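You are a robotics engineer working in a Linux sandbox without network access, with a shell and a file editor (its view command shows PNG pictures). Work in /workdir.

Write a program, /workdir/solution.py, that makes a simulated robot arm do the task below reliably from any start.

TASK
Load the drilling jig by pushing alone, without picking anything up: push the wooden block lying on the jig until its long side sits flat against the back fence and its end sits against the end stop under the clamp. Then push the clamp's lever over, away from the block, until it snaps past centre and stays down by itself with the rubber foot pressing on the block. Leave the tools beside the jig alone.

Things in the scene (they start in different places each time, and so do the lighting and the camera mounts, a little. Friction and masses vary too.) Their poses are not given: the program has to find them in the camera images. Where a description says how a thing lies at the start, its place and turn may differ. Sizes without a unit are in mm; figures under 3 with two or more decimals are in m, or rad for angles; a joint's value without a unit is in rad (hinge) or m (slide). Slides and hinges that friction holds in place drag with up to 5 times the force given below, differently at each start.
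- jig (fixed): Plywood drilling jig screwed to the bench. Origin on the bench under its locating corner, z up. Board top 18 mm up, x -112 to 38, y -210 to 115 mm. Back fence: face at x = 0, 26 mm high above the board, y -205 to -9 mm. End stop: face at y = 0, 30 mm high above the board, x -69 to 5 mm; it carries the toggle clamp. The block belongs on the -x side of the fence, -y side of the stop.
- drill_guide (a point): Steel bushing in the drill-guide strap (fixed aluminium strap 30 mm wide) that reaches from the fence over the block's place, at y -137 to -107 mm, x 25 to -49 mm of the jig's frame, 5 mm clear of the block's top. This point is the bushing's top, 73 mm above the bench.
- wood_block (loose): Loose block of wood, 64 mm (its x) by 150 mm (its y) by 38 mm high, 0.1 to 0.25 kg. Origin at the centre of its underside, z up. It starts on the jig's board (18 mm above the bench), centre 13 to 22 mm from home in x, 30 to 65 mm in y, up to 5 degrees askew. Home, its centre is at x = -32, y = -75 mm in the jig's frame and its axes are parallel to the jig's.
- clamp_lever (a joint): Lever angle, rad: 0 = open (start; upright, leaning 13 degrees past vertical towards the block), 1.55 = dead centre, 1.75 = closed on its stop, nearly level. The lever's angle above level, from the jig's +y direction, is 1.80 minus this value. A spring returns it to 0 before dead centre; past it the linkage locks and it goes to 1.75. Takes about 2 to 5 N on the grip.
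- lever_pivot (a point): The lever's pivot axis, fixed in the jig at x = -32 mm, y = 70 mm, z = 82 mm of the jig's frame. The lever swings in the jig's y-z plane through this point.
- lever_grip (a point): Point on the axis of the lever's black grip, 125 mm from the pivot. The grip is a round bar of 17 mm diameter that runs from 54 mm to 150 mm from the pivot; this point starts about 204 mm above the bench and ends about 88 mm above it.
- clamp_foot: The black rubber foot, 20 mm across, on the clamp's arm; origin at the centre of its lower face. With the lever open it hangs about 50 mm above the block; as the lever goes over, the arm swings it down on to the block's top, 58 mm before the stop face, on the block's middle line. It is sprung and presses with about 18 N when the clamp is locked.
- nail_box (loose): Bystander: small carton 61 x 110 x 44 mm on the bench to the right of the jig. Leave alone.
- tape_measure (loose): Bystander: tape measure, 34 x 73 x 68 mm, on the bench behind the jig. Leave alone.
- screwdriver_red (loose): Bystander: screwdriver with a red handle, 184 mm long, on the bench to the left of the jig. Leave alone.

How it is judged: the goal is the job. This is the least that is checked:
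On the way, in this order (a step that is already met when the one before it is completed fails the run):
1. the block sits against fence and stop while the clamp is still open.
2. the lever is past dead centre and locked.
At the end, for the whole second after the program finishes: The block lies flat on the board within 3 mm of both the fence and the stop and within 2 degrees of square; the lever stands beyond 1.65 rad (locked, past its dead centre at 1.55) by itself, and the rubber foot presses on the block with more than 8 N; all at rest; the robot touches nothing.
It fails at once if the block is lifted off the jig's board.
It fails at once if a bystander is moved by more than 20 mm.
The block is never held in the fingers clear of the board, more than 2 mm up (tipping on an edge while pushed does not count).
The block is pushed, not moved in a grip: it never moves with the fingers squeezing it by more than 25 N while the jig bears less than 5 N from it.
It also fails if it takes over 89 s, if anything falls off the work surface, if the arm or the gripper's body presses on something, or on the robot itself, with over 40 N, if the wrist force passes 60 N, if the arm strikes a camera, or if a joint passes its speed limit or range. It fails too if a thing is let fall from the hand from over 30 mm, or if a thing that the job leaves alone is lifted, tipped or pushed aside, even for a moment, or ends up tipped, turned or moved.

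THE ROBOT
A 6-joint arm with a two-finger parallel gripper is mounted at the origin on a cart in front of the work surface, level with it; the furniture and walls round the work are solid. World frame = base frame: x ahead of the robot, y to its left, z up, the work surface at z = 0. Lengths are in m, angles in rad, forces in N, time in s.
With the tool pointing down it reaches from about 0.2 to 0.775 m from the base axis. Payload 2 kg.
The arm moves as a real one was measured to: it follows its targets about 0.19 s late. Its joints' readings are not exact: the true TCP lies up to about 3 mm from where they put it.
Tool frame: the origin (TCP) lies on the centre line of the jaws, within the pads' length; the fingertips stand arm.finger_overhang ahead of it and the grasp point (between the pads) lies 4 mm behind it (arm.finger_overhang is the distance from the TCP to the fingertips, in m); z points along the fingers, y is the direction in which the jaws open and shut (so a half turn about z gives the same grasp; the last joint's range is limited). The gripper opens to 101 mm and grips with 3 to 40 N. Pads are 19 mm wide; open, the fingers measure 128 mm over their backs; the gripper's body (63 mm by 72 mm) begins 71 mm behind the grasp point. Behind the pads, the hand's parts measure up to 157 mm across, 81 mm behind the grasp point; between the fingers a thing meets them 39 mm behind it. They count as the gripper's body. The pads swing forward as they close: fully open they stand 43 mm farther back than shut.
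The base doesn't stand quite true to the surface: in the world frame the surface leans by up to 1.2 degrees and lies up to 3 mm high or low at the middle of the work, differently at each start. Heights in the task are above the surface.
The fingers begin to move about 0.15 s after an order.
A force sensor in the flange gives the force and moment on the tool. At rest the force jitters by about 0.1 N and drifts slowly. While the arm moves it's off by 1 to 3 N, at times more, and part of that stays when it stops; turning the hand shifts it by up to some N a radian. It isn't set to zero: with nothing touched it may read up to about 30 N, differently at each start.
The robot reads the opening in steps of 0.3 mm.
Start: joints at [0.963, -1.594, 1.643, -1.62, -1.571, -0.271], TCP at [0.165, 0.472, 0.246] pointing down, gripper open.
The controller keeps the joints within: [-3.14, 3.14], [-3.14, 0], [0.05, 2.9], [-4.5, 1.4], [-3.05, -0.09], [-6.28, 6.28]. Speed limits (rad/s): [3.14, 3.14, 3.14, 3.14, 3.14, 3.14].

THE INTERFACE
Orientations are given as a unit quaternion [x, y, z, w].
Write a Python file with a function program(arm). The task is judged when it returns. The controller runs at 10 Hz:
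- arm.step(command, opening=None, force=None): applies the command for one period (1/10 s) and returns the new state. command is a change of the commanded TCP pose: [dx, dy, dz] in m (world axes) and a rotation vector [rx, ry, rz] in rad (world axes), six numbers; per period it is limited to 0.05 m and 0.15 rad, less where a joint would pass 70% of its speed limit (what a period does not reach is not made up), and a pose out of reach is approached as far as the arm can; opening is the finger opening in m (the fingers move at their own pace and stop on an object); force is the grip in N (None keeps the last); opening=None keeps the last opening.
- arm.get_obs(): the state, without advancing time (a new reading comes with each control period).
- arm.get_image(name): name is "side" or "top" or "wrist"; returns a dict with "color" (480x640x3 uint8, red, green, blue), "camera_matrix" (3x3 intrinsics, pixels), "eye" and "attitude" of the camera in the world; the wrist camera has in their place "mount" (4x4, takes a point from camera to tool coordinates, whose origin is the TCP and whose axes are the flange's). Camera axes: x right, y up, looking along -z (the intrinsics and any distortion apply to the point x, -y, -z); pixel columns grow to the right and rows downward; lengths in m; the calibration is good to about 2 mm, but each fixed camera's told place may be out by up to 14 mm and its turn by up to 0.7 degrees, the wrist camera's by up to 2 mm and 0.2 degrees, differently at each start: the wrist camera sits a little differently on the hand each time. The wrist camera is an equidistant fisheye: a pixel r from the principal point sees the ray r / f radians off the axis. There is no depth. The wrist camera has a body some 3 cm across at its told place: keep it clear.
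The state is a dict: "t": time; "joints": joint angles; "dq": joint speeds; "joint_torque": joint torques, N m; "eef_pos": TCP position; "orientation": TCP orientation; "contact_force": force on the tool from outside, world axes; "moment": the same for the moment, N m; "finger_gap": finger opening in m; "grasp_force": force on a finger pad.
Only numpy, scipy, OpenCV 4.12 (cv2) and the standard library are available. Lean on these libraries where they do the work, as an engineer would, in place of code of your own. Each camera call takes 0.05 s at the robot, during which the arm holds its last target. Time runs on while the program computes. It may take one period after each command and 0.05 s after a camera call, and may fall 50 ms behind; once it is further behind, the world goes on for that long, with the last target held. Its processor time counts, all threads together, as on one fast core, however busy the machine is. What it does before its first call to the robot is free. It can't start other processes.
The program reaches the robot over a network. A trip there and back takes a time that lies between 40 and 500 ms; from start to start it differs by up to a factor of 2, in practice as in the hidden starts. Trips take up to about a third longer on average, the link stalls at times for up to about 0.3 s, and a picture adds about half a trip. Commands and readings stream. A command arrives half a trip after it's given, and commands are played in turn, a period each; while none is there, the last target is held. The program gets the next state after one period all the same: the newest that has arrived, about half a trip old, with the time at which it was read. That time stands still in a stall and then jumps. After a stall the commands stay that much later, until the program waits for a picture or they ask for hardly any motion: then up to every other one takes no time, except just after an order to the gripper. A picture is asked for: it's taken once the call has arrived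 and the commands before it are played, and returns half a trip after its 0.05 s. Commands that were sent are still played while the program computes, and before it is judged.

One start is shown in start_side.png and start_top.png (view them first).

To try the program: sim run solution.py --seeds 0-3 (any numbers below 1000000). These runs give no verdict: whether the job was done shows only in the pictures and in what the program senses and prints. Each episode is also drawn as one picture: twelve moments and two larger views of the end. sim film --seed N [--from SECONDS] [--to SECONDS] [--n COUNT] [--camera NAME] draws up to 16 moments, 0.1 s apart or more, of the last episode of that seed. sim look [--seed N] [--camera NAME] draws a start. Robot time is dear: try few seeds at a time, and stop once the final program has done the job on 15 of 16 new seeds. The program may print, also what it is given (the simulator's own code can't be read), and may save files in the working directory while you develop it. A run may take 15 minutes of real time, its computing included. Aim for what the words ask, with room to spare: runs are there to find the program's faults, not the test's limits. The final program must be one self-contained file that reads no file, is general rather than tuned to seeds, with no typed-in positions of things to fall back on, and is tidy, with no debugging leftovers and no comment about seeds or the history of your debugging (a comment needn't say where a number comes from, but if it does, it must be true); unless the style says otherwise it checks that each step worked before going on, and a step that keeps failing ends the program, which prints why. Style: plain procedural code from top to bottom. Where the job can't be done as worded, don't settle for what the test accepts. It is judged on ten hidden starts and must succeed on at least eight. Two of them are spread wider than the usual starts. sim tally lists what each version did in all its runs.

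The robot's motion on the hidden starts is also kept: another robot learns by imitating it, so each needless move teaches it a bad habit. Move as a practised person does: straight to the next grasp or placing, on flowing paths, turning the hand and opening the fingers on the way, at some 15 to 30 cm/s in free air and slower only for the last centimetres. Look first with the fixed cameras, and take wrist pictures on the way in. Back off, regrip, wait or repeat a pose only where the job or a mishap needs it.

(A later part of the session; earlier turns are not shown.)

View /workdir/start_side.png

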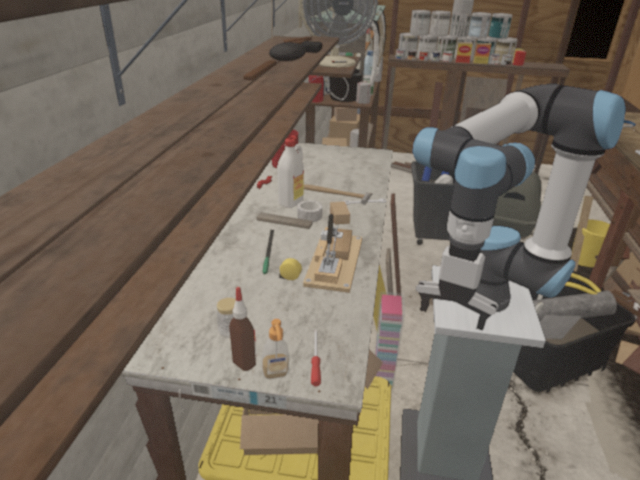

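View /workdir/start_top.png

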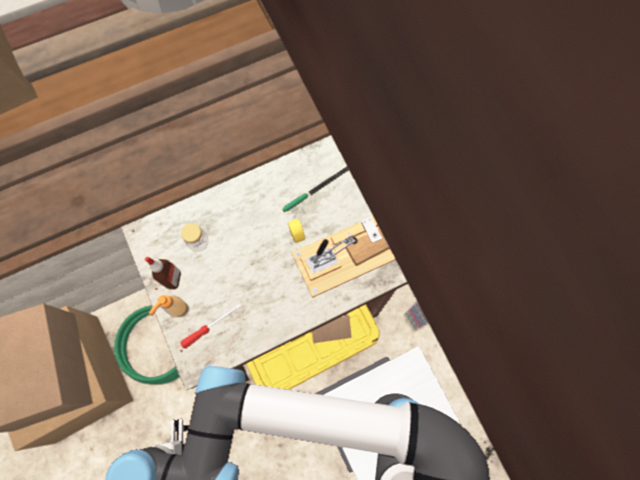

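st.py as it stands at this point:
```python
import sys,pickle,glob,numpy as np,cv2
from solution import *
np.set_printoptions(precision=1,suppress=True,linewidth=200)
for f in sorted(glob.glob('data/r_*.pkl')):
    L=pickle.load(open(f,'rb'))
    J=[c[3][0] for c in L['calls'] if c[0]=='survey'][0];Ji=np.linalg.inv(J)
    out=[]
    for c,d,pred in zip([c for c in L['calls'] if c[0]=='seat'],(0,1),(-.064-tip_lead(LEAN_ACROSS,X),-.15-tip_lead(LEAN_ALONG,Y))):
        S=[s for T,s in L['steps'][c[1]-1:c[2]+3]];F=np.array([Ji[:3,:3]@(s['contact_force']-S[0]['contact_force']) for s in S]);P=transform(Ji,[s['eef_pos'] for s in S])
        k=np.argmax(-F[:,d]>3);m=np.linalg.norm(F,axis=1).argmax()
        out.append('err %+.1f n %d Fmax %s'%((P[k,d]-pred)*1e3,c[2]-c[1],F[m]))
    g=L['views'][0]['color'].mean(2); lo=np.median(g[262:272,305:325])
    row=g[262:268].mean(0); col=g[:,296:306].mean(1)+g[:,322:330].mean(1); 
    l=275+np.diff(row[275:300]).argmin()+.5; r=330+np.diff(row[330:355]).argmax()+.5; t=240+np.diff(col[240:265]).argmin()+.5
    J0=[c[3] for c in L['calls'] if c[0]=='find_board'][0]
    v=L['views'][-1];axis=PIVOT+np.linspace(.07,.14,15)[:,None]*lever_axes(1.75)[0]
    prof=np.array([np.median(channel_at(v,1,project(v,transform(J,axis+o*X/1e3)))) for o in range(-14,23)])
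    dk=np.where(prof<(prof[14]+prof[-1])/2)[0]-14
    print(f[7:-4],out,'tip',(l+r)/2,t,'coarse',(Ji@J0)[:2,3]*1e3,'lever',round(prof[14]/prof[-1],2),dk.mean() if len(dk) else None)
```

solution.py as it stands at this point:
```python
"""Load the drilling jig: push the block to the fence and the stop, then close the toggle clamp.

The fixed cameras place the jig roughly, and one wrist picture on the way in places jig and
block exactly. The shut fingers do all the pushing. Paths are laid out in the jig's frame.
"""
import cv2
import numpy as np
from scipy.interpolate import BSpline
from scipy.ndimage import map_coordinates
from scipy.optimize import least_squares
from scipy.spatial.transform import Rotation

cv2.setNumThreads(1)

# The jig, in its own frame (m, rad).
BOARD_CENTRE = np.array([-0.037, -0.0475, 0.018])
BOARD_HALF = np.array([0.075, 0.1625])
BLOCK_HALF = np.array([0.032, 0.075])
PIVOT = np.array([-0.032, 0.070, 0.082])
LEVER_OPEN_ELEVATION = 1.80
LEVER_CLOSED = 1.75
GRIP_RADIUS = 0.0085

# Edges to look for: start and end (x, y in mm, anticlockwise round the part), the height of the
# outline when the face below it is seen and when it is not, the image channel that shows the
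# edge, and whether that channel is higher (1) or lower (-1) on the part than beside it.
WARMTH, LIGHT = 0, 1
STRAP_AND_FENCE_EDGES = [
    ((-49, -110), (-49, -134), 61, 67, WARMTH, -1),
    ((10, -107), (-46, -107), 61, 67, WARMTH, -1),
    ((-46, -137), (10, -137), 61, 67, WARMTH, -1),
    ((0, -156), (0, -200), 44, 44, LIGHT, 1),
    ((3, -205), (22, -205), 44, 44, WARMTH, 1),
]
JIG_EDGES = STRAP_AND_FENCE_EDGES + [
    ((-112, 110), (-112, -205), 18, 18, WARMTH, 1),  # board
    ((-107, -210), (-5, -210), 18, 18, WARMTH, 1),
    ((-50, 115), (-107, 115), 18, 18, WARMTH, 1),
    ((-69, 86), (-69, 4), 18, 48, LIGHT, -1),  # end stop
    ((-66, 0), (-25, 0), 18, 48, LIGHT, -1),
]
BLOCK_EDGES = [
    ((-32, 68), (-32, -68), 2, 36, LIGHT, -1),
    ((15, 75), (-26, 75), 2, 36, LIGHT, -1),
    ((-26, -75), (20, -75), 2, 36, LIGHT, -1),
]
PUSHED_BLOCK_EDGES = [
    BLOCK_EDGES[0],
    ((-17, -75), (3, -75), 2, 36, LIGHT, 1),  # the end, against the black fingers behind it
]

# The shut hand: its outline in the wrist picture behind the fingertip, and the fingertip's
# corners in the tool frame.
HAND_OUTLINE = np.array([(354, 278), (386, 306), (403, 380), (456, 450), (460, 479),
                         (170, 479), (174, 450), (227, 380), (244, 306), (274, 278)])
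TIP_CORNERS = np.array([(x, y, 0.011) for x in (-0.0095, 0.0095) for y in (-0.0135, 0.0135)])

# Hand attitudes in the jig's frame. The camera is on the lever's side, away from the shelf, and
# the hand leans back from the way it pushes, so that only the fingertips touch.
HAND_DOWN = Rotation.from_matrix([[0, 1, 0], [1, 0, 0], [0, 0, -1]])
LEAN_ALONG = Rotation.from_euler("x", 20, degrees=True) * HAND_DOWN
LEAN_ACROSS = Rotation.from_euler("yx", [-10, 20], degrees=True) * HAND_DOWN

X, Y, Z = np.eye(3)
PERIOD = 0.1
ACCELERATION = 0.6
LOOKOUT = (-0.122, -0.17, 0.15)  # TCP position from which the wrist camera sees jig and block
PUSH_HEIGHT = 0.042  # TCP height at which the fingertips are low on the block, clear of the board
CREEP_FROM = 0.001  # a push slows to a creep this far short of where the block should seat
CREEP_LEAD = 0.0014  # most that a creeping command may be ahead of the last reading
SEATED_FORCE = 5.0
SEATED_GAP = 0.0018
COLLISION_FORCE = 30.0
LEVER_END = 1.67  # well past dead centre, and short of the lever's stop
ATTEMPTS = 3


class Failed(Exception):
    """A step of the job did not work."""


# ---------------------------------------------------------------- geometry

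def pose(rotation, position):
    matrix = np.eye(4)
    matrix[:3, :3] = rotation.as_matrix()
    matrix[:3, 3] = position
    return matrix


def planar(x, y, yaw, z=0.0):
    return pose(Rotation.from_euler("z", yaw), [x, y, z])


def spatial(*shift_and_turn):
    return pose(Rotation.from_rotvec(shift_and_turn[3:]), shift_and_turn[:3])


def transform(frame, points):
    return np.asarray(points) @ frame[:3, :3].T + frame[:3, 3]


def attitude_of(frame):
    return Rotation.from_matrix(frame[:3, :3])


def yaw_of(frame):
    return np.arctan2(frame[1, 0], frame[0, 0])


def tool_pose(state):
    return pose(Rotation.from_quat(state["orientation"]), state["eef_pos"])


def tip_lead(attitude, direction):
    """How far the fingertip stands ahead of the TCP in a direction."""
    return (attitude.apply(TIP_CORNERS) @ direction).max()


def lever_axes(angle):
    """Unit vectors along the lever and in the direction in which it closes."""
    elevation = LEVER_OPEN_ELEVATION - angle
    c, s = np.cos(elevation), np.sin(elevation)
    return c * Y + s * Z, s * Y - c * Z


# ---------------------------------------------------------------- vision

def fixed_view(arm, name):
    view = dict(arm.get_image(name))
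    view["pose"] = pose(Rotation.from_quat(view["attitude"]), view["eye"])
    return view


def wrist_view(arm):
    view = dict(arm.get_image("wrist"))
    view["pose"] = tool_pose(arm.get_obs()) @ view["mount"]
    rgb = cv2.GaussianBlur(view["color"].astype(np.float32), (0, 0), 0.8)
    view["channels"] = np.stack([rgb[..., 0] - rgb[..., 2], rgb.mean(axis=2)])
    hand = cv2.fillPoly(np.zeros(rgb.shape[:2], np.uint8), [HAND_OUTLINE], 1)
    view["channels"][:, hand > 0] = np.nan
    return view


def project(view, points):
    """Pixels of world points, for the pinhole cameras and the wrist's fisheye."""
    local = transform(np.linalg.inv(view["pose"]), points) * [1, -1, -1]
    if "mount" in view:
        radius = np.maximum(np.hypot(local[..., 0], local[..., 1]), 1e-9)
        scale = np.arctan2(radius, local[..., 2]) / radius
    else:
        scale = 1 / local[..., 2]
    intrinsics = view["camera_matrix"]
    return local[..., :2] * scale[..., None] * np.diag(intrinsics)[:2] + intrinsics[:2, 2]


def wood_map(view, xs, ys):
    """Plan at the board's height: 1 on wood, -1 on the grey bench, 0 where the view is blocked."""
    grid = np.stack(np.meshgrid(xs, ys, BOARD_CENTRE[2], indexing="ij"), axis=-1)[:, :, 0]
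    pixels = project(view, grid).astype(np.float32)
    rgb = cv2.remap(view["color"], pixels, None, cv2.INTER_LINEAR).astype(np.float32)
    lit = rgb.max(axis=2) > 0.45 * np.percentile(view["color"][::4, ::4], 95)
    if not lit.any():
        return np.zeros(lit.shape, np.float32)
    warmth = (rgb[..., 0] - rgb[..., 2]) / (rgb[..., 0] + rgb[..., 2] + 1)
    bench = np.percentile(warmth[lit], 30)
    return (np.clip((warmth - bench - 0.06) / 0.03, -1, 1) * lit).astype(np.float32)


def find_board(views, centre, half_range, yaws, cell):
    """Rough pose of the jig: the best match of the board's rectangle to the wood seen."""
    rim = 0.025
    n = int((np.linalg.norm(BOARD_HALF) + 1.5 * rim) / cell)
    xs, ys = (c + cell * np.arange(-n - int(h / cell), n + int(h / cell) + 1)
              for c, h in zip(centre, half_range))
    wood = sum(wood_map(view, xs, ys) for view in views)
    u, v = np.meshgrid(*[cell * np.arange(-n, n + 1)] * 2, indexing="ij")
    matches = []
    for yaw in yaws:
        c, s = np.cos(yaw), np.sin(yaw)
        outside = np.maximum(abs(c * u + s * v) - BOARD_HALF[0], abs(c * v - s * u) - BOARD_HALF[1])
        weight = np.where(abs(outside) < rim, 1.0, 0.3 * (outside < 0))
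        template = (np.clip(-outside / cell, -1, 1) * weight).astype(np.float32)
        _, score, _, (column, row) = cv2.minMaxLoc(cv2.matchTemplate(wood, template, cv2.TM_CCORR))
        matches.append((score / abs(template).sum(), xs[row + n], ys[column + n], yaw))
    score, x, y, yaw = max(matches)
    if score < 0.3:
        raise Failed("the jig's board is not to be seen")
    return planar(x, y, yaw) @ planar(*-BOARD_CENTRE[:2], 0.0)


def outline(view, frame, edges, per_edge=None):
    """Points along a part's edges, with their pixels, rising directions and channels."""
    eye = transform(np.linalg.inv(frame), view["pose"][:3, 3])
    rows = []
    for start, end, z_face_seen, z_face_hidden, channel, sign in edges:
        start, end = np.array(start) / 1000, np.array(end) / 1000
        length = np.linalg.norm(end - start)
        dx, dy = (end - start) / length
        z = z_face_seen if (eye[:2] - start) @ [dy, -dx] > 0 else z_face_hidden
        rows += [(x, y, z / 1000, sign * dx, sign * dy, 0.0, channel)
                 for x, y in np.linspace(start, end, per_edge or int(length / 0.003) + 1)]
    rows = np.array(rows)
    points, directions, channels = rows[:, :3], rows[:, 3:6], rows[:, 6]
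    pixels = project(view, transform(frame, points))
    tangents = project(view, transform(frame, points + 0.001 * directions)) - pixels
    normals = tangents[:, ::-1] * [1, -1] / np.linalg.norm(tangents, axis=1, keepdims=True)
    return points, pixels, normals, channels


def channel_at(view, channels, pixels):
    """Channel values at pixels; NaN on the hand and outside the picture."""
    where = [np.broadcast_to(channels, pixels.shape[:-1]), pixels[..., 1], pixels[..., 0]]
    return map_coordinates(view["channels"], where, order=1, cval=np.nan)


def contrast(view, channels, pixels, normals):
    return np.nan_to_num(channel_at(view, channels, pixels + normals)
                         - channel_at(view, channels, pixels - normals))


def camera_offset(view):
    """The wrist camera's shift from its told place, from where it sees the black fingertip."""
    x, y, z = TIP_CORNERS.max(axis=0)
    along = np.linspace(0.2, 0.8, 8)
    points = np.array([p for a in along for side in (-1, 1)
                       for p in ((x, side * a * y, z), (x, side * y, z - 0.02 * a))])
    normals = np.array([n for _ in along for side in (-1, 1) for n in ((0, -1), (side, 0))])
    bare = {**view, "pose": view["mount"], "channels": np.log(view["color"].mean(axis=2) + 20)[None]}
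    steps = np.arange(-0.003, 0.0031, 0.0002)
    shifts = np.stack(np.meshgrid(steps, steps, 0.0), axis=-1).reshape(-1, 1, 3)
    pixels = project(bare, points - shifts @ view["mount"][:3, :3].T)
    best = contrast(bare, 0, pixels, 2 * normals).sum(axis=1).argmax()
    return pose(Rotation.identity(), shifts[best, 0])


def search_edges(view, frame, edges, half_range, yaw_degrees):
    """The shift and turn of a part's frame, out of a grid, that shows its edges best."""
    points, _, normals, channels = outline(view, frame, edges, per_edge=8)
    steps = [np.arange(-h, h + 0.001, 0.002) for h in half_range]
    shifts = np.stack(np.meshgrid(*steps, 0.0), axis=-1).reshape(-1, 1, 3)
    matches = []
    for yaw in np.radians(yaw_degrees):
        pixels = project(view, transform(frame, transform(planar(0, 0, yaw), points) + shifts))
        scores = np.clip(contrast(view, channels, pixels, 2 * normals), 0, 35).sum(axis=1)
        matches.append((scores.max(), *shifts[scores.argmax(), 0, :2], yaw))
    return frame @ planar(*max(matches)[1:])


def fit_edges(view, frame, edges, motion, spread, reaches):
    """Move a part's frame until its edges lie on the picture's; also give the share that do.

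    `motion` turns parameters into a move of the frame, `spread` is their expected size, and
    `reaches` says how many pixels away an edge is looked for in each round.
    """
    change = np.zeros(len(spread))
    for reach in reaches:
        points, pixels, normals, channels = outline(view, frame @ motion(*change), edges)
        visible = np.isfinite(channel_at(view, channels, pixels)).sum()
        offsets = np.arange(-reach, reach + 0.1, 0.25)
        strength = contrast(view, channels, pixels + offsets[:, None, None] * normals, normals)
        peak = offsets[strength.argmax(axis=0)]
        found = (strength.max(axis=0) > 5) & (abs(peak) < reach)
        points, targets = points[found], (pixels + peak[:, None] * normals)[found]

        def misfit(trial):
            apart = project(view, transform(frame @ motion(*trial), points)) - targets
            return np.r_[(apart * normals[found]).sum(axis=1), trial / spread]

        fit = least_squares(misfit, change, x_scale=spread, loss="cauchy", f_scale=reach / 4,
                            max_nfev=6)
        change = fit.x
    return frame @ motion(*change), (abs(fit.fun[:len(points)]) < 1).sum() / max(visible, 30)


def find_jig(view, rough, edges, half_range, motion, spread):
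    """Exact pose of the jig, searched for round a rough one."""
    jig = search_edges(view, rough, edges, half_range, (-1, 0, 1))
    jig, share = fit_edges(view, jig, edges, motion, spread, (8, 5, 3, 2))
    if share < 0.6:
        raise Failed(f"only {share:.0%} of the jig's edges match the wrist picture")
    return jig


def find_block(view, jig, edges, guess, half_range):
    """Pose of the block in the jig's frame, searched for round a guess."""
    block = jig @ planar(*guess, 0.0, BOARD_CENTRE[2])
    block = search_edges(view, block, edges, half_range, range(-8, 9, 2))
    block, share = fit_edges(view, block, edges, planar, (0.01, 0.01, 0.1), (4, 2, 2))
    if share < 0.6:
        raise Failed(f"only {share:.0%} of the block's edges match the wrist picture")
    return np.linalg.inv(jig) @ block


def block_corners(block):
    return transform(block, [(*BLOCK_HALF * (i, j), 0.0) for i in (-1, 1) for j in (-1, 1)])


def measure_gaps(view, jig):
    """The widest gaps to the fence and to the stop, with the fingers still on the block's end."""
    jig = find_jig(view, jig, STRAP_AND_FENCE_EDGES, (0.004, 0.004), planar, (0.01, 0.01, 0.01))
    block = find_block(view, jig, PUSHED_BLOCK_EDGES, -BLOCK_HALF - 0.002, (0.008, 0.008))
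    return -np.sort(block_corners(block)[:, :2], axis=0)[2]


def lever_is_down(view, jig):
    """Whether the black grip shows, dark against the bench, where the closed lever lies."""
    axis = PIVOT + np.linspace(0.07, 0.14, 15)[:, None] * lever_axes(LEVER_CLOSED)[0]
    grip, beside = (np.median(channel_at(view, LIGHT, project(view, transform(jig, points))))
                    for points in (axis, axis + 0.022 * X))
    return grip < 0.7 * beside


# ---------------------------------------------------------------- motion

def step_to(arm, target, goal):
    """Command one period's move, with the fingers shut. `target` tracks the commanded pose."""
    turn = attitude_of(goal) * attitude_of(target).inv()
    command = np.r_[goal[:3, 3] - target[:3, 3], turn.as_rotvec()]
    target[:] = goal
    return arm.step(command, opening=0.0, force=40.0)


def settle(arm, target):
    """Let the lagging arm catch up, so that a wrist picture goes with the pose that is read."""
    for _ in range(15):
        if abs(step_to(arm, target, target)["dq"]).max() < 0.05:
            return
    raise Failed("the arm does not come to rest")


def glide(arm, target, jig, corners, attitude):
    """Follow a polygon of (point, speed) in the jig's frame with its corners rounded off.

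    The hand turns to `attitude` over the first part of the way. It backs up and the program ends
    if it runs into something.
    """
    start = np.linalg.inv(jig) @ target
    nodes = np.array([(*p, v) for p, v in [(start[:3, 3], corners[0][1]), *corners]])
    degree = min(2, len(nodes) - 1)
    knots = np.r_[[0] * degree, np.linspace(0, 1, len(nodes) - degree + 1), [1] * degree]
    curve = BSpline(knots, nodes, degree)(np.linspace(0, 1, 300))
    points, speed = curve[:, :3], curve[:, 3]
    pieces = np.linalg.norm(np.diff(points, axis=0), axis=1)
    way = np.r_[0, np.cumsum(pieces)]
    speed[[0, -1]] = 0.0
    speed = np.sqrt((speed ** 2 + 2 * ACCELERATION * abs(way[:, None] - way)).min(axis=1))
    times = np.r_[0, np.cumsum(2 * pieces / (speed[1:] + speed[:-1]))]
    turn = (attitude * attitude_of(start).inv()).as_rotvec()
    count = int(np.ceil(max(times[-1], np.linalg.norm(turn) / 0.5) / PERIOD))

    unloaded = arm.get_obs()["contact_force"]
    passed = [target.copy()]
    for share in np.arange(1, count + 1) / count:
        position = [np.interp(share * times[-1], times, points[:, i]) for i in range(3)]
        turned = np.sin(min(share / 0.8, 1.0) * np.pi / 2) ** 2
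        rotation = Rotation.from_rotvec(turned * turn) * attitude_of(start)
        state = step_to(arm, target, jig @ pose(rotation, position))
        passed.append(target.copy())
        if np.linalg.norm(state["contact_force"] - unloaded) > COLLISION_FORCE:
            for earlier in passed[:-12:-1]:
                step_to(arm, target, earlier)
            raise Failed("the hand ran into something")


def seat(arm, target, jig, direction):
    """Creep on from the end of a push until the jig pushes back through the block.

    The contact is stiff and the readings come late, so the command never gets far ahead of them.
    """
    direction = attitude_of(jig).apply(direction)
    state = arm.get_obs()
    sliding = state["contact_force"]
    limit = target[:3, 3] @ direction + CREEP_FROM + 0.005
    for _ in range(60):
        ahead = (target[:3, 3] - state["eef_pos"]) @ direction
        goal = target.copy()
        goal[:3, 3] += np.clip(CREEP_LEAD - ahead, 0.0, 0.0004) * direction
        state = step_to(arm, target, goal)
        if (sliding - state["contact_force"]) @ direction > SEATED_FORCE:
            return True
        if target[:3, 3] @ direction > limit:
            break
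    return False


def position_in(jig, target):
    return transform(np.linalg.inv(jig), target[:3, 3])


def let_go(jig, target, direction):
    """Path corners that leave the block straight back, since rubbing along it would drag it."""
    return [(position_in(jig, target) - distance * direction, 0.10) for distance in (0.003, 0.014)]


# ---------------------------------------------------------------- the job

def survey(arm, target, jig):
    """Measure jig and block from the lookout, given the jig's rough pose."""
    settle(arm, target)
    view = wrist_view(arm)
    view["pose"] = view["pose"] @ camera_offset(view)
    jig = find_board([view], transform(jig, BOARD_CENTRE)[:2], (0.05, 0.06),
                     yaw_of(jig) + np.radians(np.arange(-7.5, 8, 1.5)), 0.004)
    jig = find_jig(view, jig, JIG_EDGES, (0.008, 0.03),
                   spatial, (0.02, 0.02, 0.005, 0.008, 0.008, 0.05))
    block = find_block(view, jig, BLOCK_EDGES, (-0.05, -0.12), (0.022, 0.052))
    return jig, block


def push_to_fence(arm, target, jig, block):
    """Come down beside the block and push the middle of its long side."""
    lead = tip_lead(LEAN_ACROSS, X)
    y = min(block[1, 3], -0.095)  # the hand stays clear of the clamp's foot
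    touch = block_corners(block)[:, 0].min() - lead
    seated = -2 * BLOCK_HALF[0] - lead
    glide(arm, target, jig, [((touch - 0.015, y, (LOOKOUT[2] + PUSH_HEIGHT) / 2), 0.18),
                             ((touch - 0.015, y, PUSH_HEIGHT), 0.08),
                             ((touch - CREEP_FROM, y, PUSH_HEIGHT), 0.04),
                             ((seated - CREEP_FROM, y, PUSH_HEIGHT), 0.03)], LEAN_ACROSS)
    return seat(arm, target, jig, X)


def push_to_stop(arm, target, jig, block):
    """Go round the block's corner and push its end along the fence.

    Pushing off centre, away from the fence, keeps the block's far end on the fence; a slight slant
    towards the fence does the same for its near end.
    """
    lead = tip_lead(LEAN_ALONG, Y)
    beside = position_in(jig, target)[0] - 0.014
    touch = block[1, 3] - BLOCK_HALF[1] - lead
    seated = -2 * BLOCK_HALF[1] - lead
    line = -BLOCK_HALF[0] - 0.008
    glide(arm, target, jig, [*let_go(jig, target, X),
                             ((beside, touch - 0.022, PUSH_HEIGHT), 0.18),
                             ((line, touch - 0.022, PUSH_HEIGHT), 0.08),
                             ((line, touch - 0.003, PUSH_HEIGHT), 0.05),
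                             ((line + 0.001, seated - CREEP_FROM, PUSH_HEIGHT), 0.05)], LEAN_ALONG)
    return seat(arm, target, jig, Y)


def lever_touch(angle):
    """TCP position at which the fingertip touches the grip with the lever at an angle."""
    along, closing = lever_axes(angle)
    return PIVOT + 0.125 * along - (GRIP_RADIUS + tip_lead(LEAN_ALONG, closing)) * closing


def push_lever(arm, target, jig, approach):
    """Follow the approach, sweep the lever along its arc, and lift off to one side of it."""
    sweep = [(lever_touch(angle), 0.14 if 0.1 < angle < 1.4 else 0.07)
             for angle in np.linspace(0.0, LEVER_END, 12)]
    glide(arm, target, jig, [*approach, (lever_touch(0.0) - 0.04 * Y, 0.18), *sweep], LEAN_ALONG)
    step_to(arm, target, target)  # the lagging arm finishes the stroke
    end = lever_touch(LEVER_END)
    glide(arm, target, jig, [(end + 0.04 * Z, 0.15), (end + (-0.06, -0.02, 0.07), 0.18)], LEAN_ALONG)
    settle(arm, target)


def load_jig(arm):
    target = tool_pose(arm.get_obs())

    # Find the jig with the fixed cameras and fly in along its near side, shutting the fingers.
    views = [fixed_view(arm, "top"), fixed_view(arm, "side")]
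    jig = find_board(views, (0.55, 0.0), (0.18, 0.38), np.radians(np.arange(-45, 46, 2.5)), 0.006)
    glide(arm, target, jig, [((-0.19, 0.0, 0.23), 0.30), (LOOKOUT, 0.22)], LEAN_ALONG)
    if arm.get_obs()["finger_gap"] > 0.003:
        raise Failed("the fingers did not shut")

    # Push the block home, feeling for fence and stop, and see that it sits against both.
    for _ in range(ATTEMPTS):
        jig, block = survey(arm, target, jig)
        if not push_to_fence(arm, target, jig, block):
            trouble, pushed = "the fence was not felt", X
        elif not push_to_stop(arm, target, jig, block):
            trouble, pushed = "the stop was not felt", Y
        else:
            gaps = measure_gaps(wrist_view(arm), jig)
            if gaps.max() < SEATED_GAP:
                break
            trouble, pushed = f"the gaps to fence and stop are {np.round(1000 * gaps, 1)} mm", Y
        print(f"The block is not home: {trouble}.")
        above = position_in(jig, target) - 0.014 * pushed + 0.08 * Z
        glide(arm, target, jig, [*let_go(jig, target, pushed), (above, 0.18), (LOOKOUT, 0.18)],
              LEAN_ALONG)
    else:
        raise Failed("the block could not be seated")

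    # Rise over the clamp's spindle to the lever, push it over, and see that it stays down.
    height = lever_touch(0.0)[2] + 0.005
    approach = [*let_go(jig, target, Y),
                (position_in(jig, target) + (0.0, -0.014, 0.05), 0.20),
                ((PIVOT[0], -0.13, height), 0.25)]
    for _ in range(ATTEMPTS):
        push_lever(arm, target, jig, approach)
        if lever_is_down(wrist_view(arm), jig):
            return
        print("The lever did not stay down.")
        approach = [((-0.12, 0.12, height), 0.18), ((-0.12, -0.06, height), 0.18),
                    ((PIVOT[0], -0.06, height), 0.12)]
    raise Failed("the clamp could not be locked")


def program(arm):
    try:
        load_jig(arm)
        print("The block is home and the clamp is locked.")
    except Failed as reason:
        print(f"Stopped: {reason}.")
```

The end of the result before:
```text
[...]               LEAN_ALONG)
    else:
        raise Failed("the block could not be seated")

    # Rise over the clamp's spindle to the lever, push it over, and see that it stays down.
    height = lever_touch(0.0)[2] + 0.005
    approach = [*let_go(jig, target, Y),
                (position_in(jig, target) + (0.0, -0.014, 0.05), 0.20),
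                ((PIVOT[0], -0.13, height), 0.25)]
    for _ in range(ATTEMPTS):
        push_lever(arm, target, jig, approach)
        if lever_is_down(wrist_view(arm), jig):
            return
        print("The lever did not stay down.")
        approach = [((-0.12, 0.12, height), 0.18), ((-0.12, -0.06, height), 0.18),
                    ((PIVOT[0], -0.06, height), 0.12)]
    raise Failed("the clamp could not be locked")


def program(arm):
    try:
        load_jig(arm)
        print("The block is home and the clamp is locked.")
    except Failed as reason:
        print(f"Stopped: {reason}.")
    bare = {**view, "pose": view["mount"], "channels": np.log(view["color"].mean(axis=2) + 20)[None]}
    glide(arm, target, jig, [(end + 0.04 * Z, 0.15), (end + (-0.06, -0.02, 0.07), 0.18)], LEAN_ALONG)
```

```bash
cd /workdir; cat > k.py <<'E'
import pickle,glob
from solution import *
for f in sorted(glob.glob('data/r_*.pkl')+glob.glob('old/r_*')):
    L=pickle.load(open(f,'rb'));J=[c[3][0] for c in L['calls'] if c[0]=='survey'][-1]
    c=[c for c in L['calls'] if c[0]=='seat'][-1]
    T=L['steps'][c[2]-1][0];s=L['steps'][c[2]][1];f0=L['steps'][c[1]+5][1]['contact_force'];d=J[:3,1]
    F=(f0-s['contact_force'])@d;l=(T[:3,3]-s['eef_pos'])@d*1e3
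    print(f,'r %.2f F %.1f lead %.2f k %.1f'%(np.hypot(*T[:2,3]),F,l,F/l))
E
python3 k.py
cat > ed7.py <<'E'
s=open('solution.py').read()
def rep(a,b,n=1):
    global s
    assert s.count(a)==n,a
    s=s.replace(a,b)
rep("CREEP_LEAD = 0.0014  # most that a creeping command may be ahead of the last reading\n",
    "CREEP_LEAD = np.array([0.0014, 0.0022, 0.0])  # along x and y; the arm is softer sideways\n")
rep("the command never gets far ahead of them.\n    \"\"\"\n","the command never gets more than\n    CREEP_LEAD ahead of them. Returns whether the jig was felt.\n    \"\"\"\n    lead = CREEP_LEAD @ direction\n")
rep("np.clip(CREEP_LEAD - ahead","np.clip(lead - ahead")
rep("touch - 0.022","touch - 0.020",2)
rep('''    bare = {**view, "pose": view["mount"], "channels": np.log(view["color"].mean(axis=2) + 20)[None]}
''','''    log_light = np.log(view["color"].mean(axis=2) + 20)
    from_tool = {**view, "pose": view["mount"], "channels": log_light[None]}
''')
rep("project(bare,","project(from_tool,");rep("contrast(bare,","contrast(from_tool,")
rep("(end + (-0.06, -0.02, 0.07), 0.18)], LEAN_ALONG)","(end + (-0.06, -0.02, 0.07), 0.18)],\n          LEAN_ALONG)")
rep("unloaded","force_before",2)
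rep('''            if gaps.max() < SEATED_GAP:
                break
            trouble, pushed = f"the gaps to fence and stop are {np.round(1000 * gaps, 1)} mm", Y
''','''            print(f"Gaps: {1000 * gaps[0]:.1f} mm to the fence, {1000 * gaps[1]:.1f} mm to the stop.")
            if gaps.max() < SEATED_GAP:
                break
            trouble, pushed = "a gap is too wide", Y
''')
rep('''print(f"Gaps: {1000 * gaps[0]:.1f} mm to the fence, {1000 * gaps[1]:.1f} mm to the stop.")''','''print("Gaps: {:.1f} mm to the fence, {:.1f} mm to the stop.".format(*1000 * gaps))''')
open('solution.py','w').write(s)
E
python3 ed7.py; awk 'length>100' solution.py; python3 mk.py; cp dev.py dev_post.py; cat >> dev_post.py <<'E'
_lj=load_jig
def load_jig(arm):
    _lj(arm)
    target=_L['steps'][-1][0].copy();J=[c[3][0] for c in _L['calls'] if c[0]=='survey'][-1]
    print('POST')
    glide(arm,target,J,[((-.15,.08,.15),.2)],Rotation.from_euler("yx",[-25,20],degrees=True)*HAND_DOWN);settle(arm,target);v=wrist_view(arm)
    glide(arm,target,J,[((-.13,-.1,.2),.2),(LOOKOUT,.2)],LEAN_ALONG);survey(arm,target,J)
E
sim run dev_post.py --seeds 11-12 | grep -v 'share\|pic t'
```

```text
data/r_0.1616_0.1524.pkl r 0.48 F 8.5 lead 1.18 k 7.2
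old/r_0.1262_0.1565.pkl r 0.45 F 8.6 lead 1.19 k 7.3
old/r_0.1276_0.1472.pkl r 0.52 F 8.4 lead 1.20 k 7.0
old/r_0.1329_0.1590.pkl r 0.50 F 8.7 lead 1.19 k 7.3
old/r_0.1358_0.1444.pkl r 0.47 F 8.1 lead 1.10 k 7.4
old/r_0.1373_0.1777.pkl r 0.50 F 7.7 lead 1.25 k 6.2
old/r_0.1487_0.1824.pkl r 0.49 F 8.1 lead 1.21 k 6.7
old/r_0.1524_0.1513.pkl r 0.51 F 8.7 lead 1.15 k 7.5
old/r_0.1616_0.1524.pkl r 0.48 F 7.9 lead 1.14 k 6.9
old/r_0.1680_0.1793.pkl r 0.51 F 8.7 lead 1.20 k 7.2
old/r_0.1715_0.1778.pkl r 0.56 F 6.9 lead 1.23 k 5.6
seed 11: ran (21.18 s, 0.29 s of it while the program computed)
  printed:
     cam [-1.8  1.6]
     jig [433.65 -69.46  23.68] [  0.28  -0.07 -12.09]
     block [ -52.89 -108.  ] -3.72
     jig [434.01 -70.5   23.67] [  0.28  -0.07 -11.95]
     block [-31.87 -75.02] -0.2
     gaps [0.13 0.14]
    Gaps: 0.1 mm to the fence, 0.1 mm to the stop.
    POST
     cam [-1.8  1.6]
     jig [433.69 -69.5   23.21] [  0.21  -0.63 -12.04]
     block [-32.56 -75.37] -0.1
    The block is home and the clamp is locked.
    tag 0.1138_0.1798
seed 12: ran (24.27 s, 0.28 s of it while the program computed)
  printed:
     cam [-1.2  0.2]
     jig [ 416.45 -136.02   30.11] [ 0.09  0.02 -8.3 ]
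     block [ -50.89 -132.16] -3.99
     jig [ 417.17 -135.7    30.12] [ 0.09  0.02 -7.99]
     block [-31.78 -74.96] -0.36
     gaps [0.25 0.16]
    Gaps: 0.3 mm to the fence, 0.2 mm to the stop.
    POST
     cam [-1.2  0.2]
     jig [ 416.37 -135.9    30.33] [ 0.06  0.09 -8.33]
     block [-32.12 -75.3 ] 0.07
    The block is home and the clamp is locked.
    tag 0.1101_0.1788
seed 11 drawn, picture: /workdir/pics/film_26_11.png
seed 12 drawn, picture: /workdir/pics/film_26_12.png
2 run
```

```bash
cd /workdir; cat > lv.py <<'E'
import pickle
from solution import *
o=[]
for t in('0.1138_0.1798','0.1101_0.1788'):
    L=pickle.load(open('data/r_%s.pkl'%t,'rb'));J=[c[3][0] for c in L['calls'] if c[0]=='survey'][0]
    for i in(3,4):
        v=L['views'][i];im=cv2.resize(v['color'],None,fx=2,fy=2,interpolation=cv2.INTER_CUBIC)
        for a,c in((1.75,(0,255,0)),(1.65,(255,255,0)),(1.55,(255,0,0))):
            for u in project(v,transform(J,PIVOT+np.linspace(.054,.15,12)[:,None]*lever_axes(a)[0])): cv2.circle(im,tuple(np.round(u*2+.5).astype(int)),2,c,-1)
        o.append(im[:900,550:1050])
cv2.imwrite('pics/a.png',np.hstack(o)[...,::-1])
E
python3 lv.py; sim run solution.py --seeds 100-107
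```

View /workdir/pics/a.png

```text
seed 100: ran (18.13 s, 0.13 s of it while the program computed)
  peaks (forces smoothed over 0.04 s; joint_speed as a share of its limit): {'wrist_N': 22.35, 'joint_speed': 0.46}
  printed:
    Gaps: 0.3 mm to the fence, -0.2 mm to the stop.
    The block is home and the clamp is locked.
seed 101: ran (17.46 s, 0.14 s of it while the program computed)
  peaks (forces smoothed over 0.04 s; joint_speed as a share of its limit): {'wrist_N': 16.61, 'joint_speed': 0.49}
  printed:
    Gaps: 0.3 mm to the fence, 0.2 mm to the stop.
    The block is home and the clamp is locked.
seed 102: ran (18.08 s, 0.13 s of it while the program computed)
  peaks (forces smoothed over 0.04 s; joint_speed as a share of its limit): {'wrist_N': 18.54, 'joint_speed': 0.44}
  printed:
    Gaps: 0.3 mm to the fence, -0.0 mm to the stop.
    The block is home and the clamp is locked.
seed 103: ran (18.14 s, 0.13 s of it while the program computed)
  peaks (forces smoothed over 0.04 s; joint_speed as a share of its limit): {'wrist_N': 11.99, 'joint_speed': 0.54}
  printed:
    Gaps: 0.5 mm to the fence, 0.1 mm to the stop.
    The block is home and the clamp is locked.
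seed 104: ran (17.27 s, 0.12 s of it while the program computed)
  peaks (forces smoothed over 0.04 s; joint_speed as a share of its limit): {'wrist_N': 20.17, 'joint_speed': 0.5}
  printed:
    Gaps: 0.3 mm to the fence, 0.3 mm to the stop.
    The block is home and the clamp is locked.
seed 105: ran (18.22 s, 0.14 s of it while the program computed)
  peaks (forces smoothed over 0.04 s; joint_speed as a share of its limit): {'wrist_N': 18.05, 'joint_speed': 0.48}
  printed:
    Gaps: 0.4 mm to the fence, 0.1 mm to the stop.
    The block is home and the clamp is locked.
seed 106: ran (19.33 s, 0.14 s of it while the program computed)
  peaks (forces smoothed over 0.04 s; joint_speed as a share of its limit): {'wrist_N': 18.13, 'joint_speed': 0.47}
  printed:
    Gaps: 0.1 mm to the fence, -0.3 mm to the stop.
    The block is home and the clamp is locked.
seed 107: ran (18.27 s, 0.14 s of it while the program computed)
  peaks (forces smoothed over 0.04 s; joint_speed as a share of its limit): {'wrist_N': 14.73, 'joint_speed': 0.55}
  printed:
    Gaps: 0.4 mm to the fence, 0.1 mm to the stop.
    The block is home and the clamp is locked.
seed 100 drawn, picture: /workdir/pics/film_34_100.png
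seed 101 drawn, picture: /workdir/pics/film_34_101.png
seed 102 drawn, picture: /workdir/pics/film_34_102.png
seed 103 drawn, picture: /workdir/pics/film_34_103.png
seed 104 drawn, picture: /workdir/pics/film_34_104.png
seed 105 drawn, picture: /workdir/pics/film_34_105.png
seed 106 drawn, picture: /workdir/pics/film_34_106.png
seed 107 drawn, picture: /workdir/pics/film_34_107.png
8 run
```

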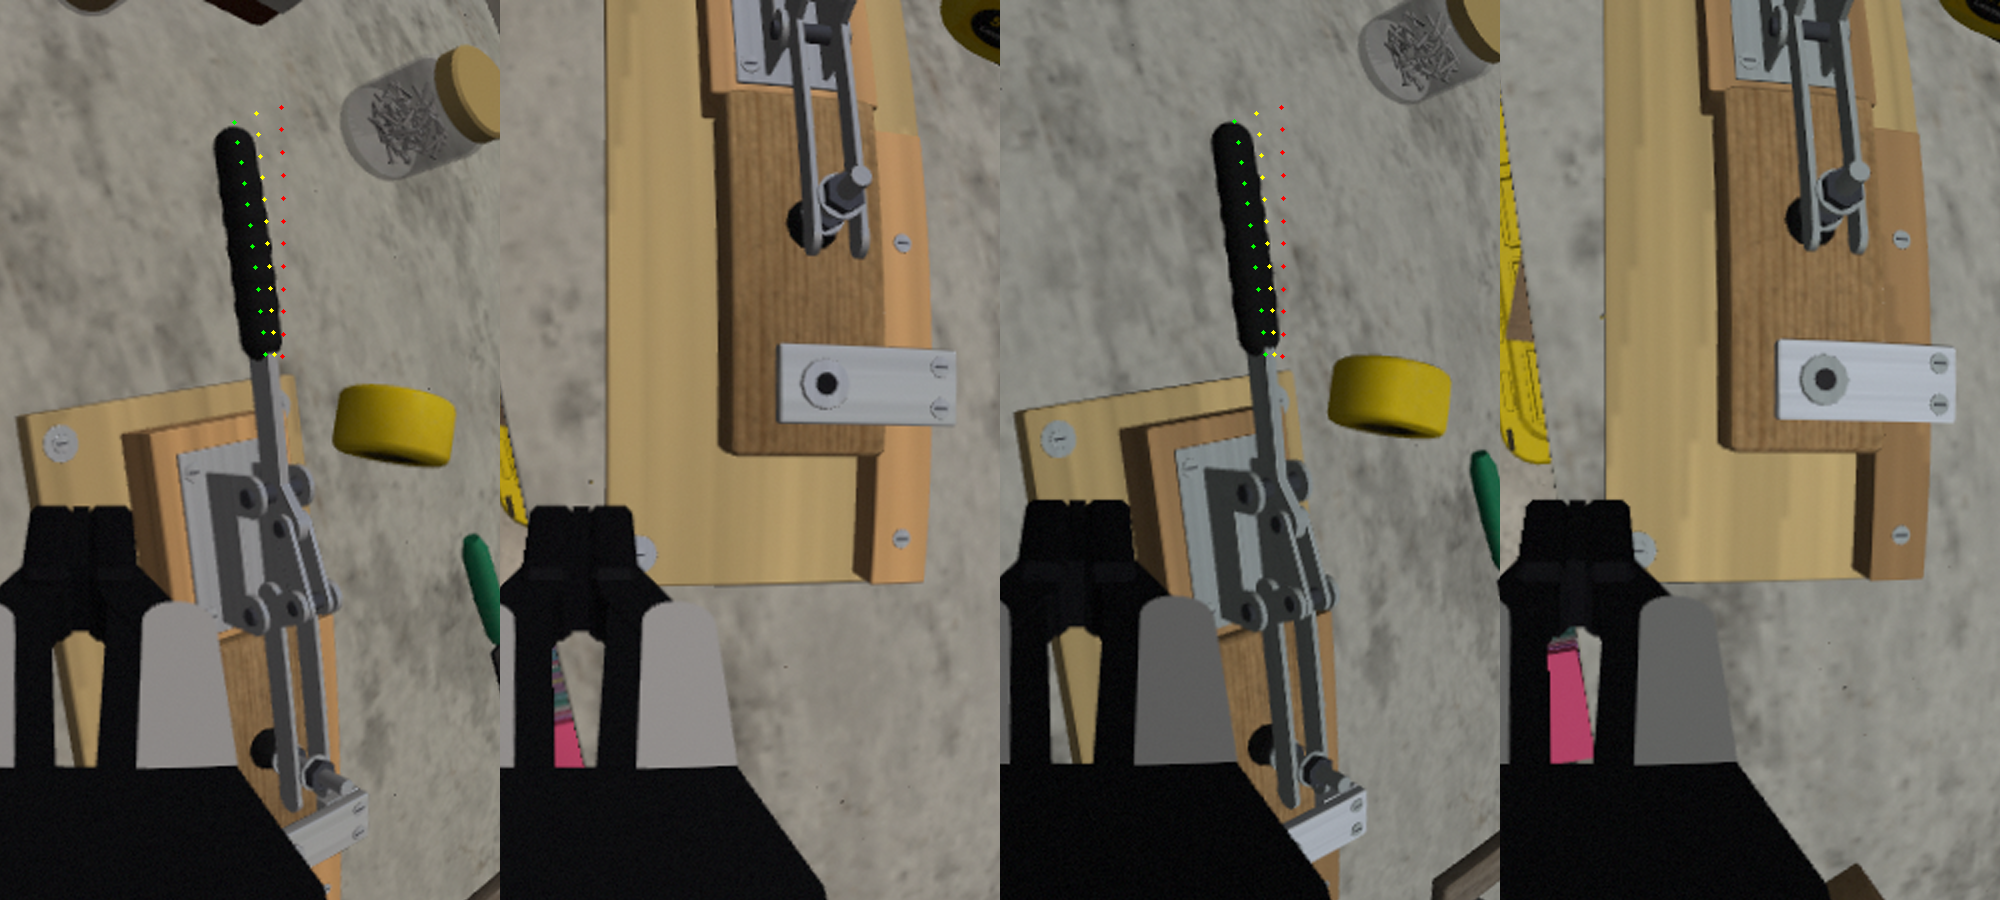

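```bash
cd /workdir; sim run solution.py --seeds 108-115 | grep -v drawn; python3 - <<'E'
import cv2,glob,numpy as np
o=[cv2.resize(cv2.imread(sorted(glob.glob('pics/film_*_%d.png'%s))[-1])[675:,:],(600,225),interpolation=cv2.INTER_AREA) for s in range(100,116)]
o+= [o[0]*0]*2
cv2.imwrite('pics/a.png',np.vstack([np.hstack(o[i:i+3]) for i in range(0,18,3)]))
E
sim tally
```

View /workdir/pics/a.png

```text
seed 108: ran (17.59 s, 0.11 s of it while the program computed)
  peaks (forces smoothed over 0.04 s; joint_speed as a share of its limit): {'wrist_N': 19.48, 'joint_speed': 0.45}
  printed:
    Gaps: 0.2 mm to the fence, -0.0 mm to the stop.
    The block is home and the clamp is locked.
seed 109: ran (18.22 s, 0.13 s of it while the program computed)
  peaks (forces smoothed over 0.04 s; joint_speed as a share of its limit): {'wrist_N': 18.02, 'joint_speed': 0.46}
  printed:
    Gaps: 0.4 mm to the fence, 0.2 mm to the stop.
    The block is home and the clamp is locked.
seed 110: ran (18.33 s, 0.14 s of it while the program computed)
  peaks (forces smoothed over 0.04 s; joint_speed as a share of its limit): {'wrist_N': 16.96, 'joint_speed': 0.41}
  printed:
    Gaps: 0.4 mm to the fence, -0.0 mm to the stop.
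    The block is home and the clamp is locked.
seed 111: ran (18.59 s, 0.13 s of it while the program computed)
  peaks (forces smoothed over 0.04 s; joint_speed as a share of its limit): {'wrist_N': 18.32, 'joint_speed': 0.49}
  printed:
    Gaps: 0.1 mm to the fence, 0.2 mm to the stop.
    The block is home and the clamp is locked.
seed 112: ran (18.32 s, 0.12 s of it while the program computed)
  peaks (forces smoothed over 0.04 s; joint_speed as a share of its limit): {'wrist_N': 22.42, 'joint_speed': 0.42}
  printed:
    Gaps: 0.4 mm to the fence, 0.3 mm to the stop.
    The block is home and the clamp is locked.
seed 113: ran (17.17 s, 0.14 s of it while the program computed)
  peaks (forces smoothed over 0.04 s; joint_speed as a share of its limit): {'wrist_N': 13.47, 'joint_speed': 0.48}
  printed:
    Gaps: 0.2 mm to the fence, 0.1 mm to the stop.
    The block is home and the clamp is locked.
seed 114: ran (19.13 s, 0.13 s of it while the program computed)
  peaks (forces smoothed over 0.04 s; joint_speed as a share of its limit): {'wrist_N': 16.82, 'joint_speed': 0.48}
  printed:
    Gaps: 0.1 mm to the fence, -0.1 mm to the stop.
    The block is home and the clamp is locked.
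seed 115: ran (17.73 s, 0.14 s of it while the program computed)
  peaks (forces smoothed over 0.04 s; joint_speed as a share of its limit): {'wrist_N': 18.85, 'joint_speed': 0.51}
  printed:
    Gaps: 0.3 mm to the fence, 0.1 mm to the stop.
    The block is home and the clamp is locked.
8 run
version 1, probe0.py: 8 runs, on seeds 0-7; peak wrist force 0 N, highest fall 0 mm, largest shift of a thing to be left alone 0 mm
version 2, probe1.py: 3 runs, on seeds 0-2; peak wrist force 1 N, highest fall 0 mm, largest shift of a thing to be left alone 0 mm
version 3, dev.py: 1 runs, on seeds 0; peak wrist force 18 N, highest fall 0 mm, largest shift of a thing to be left alone 0 mm
version 4, dev.py: 6 runs, on seeds 1-6; peak wrist force 22 N, highest fall 0 mm, largest shift of a thing to be left alone 0 mm
version 5, dev.py: 5 runs, on seeds 5,7-10; peak wrist force 19 N, highest fall 0 mm, largest shift of a thing to be left alone 0 mm
version 6, dev_lever.py: 1 runs, on seeds 10; peak wrist force 16 N, highest fall 0 mm, largest shift of a thing to be left alone 0 mm
version 7, dev_post.py: 2 runs, on seeds 11-12; peak wrist force 21 N, highest fall 0 mm, largest shift of a thing to be left alone 0 mm
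version 8, solution.py as it stands: 16 runs, on seeds 100-115; peak wrist force 22 N, highest fall 0 mm, largest shift of a thing to be left alone 0 mm
```

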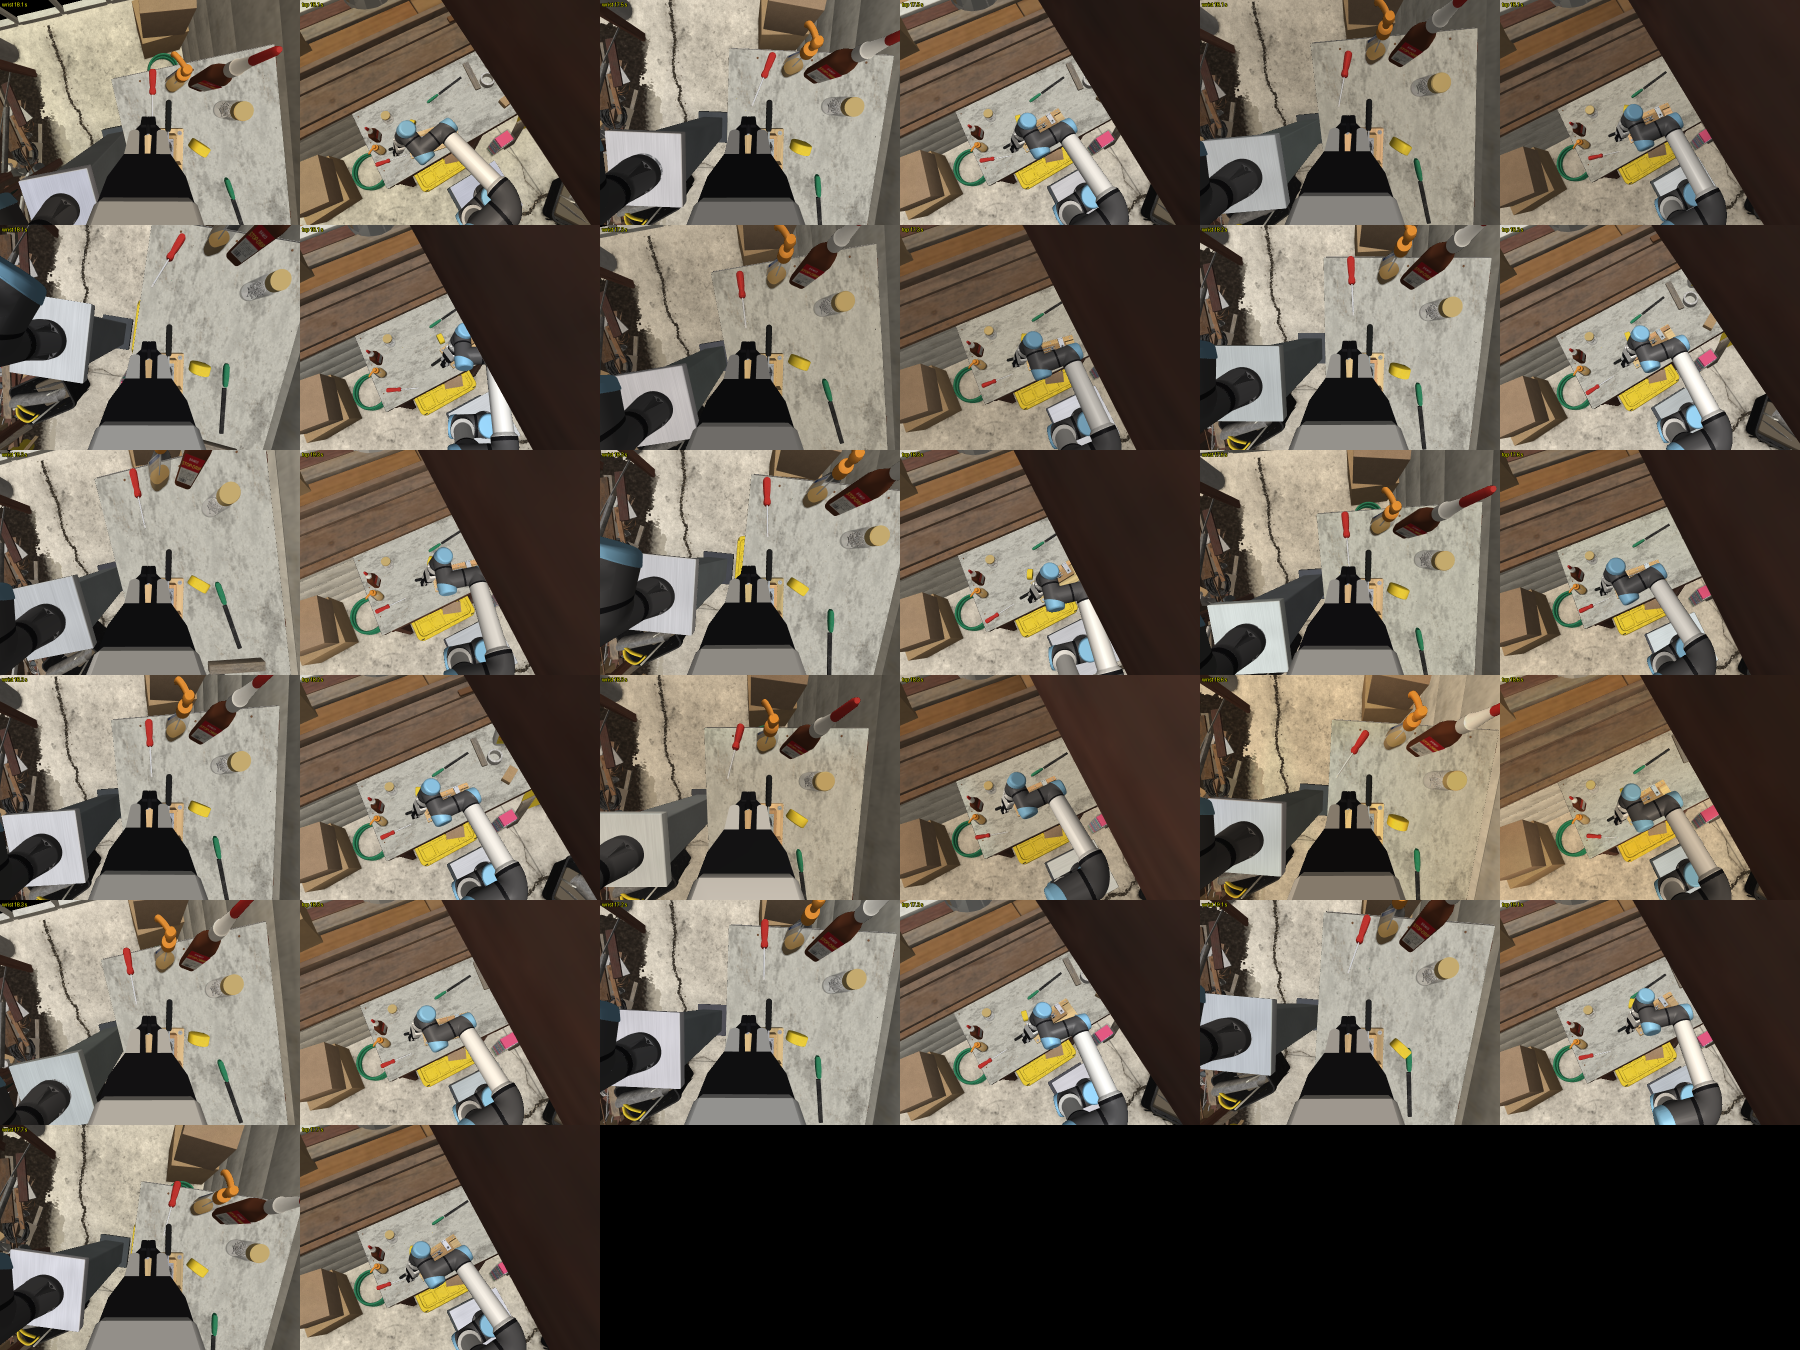

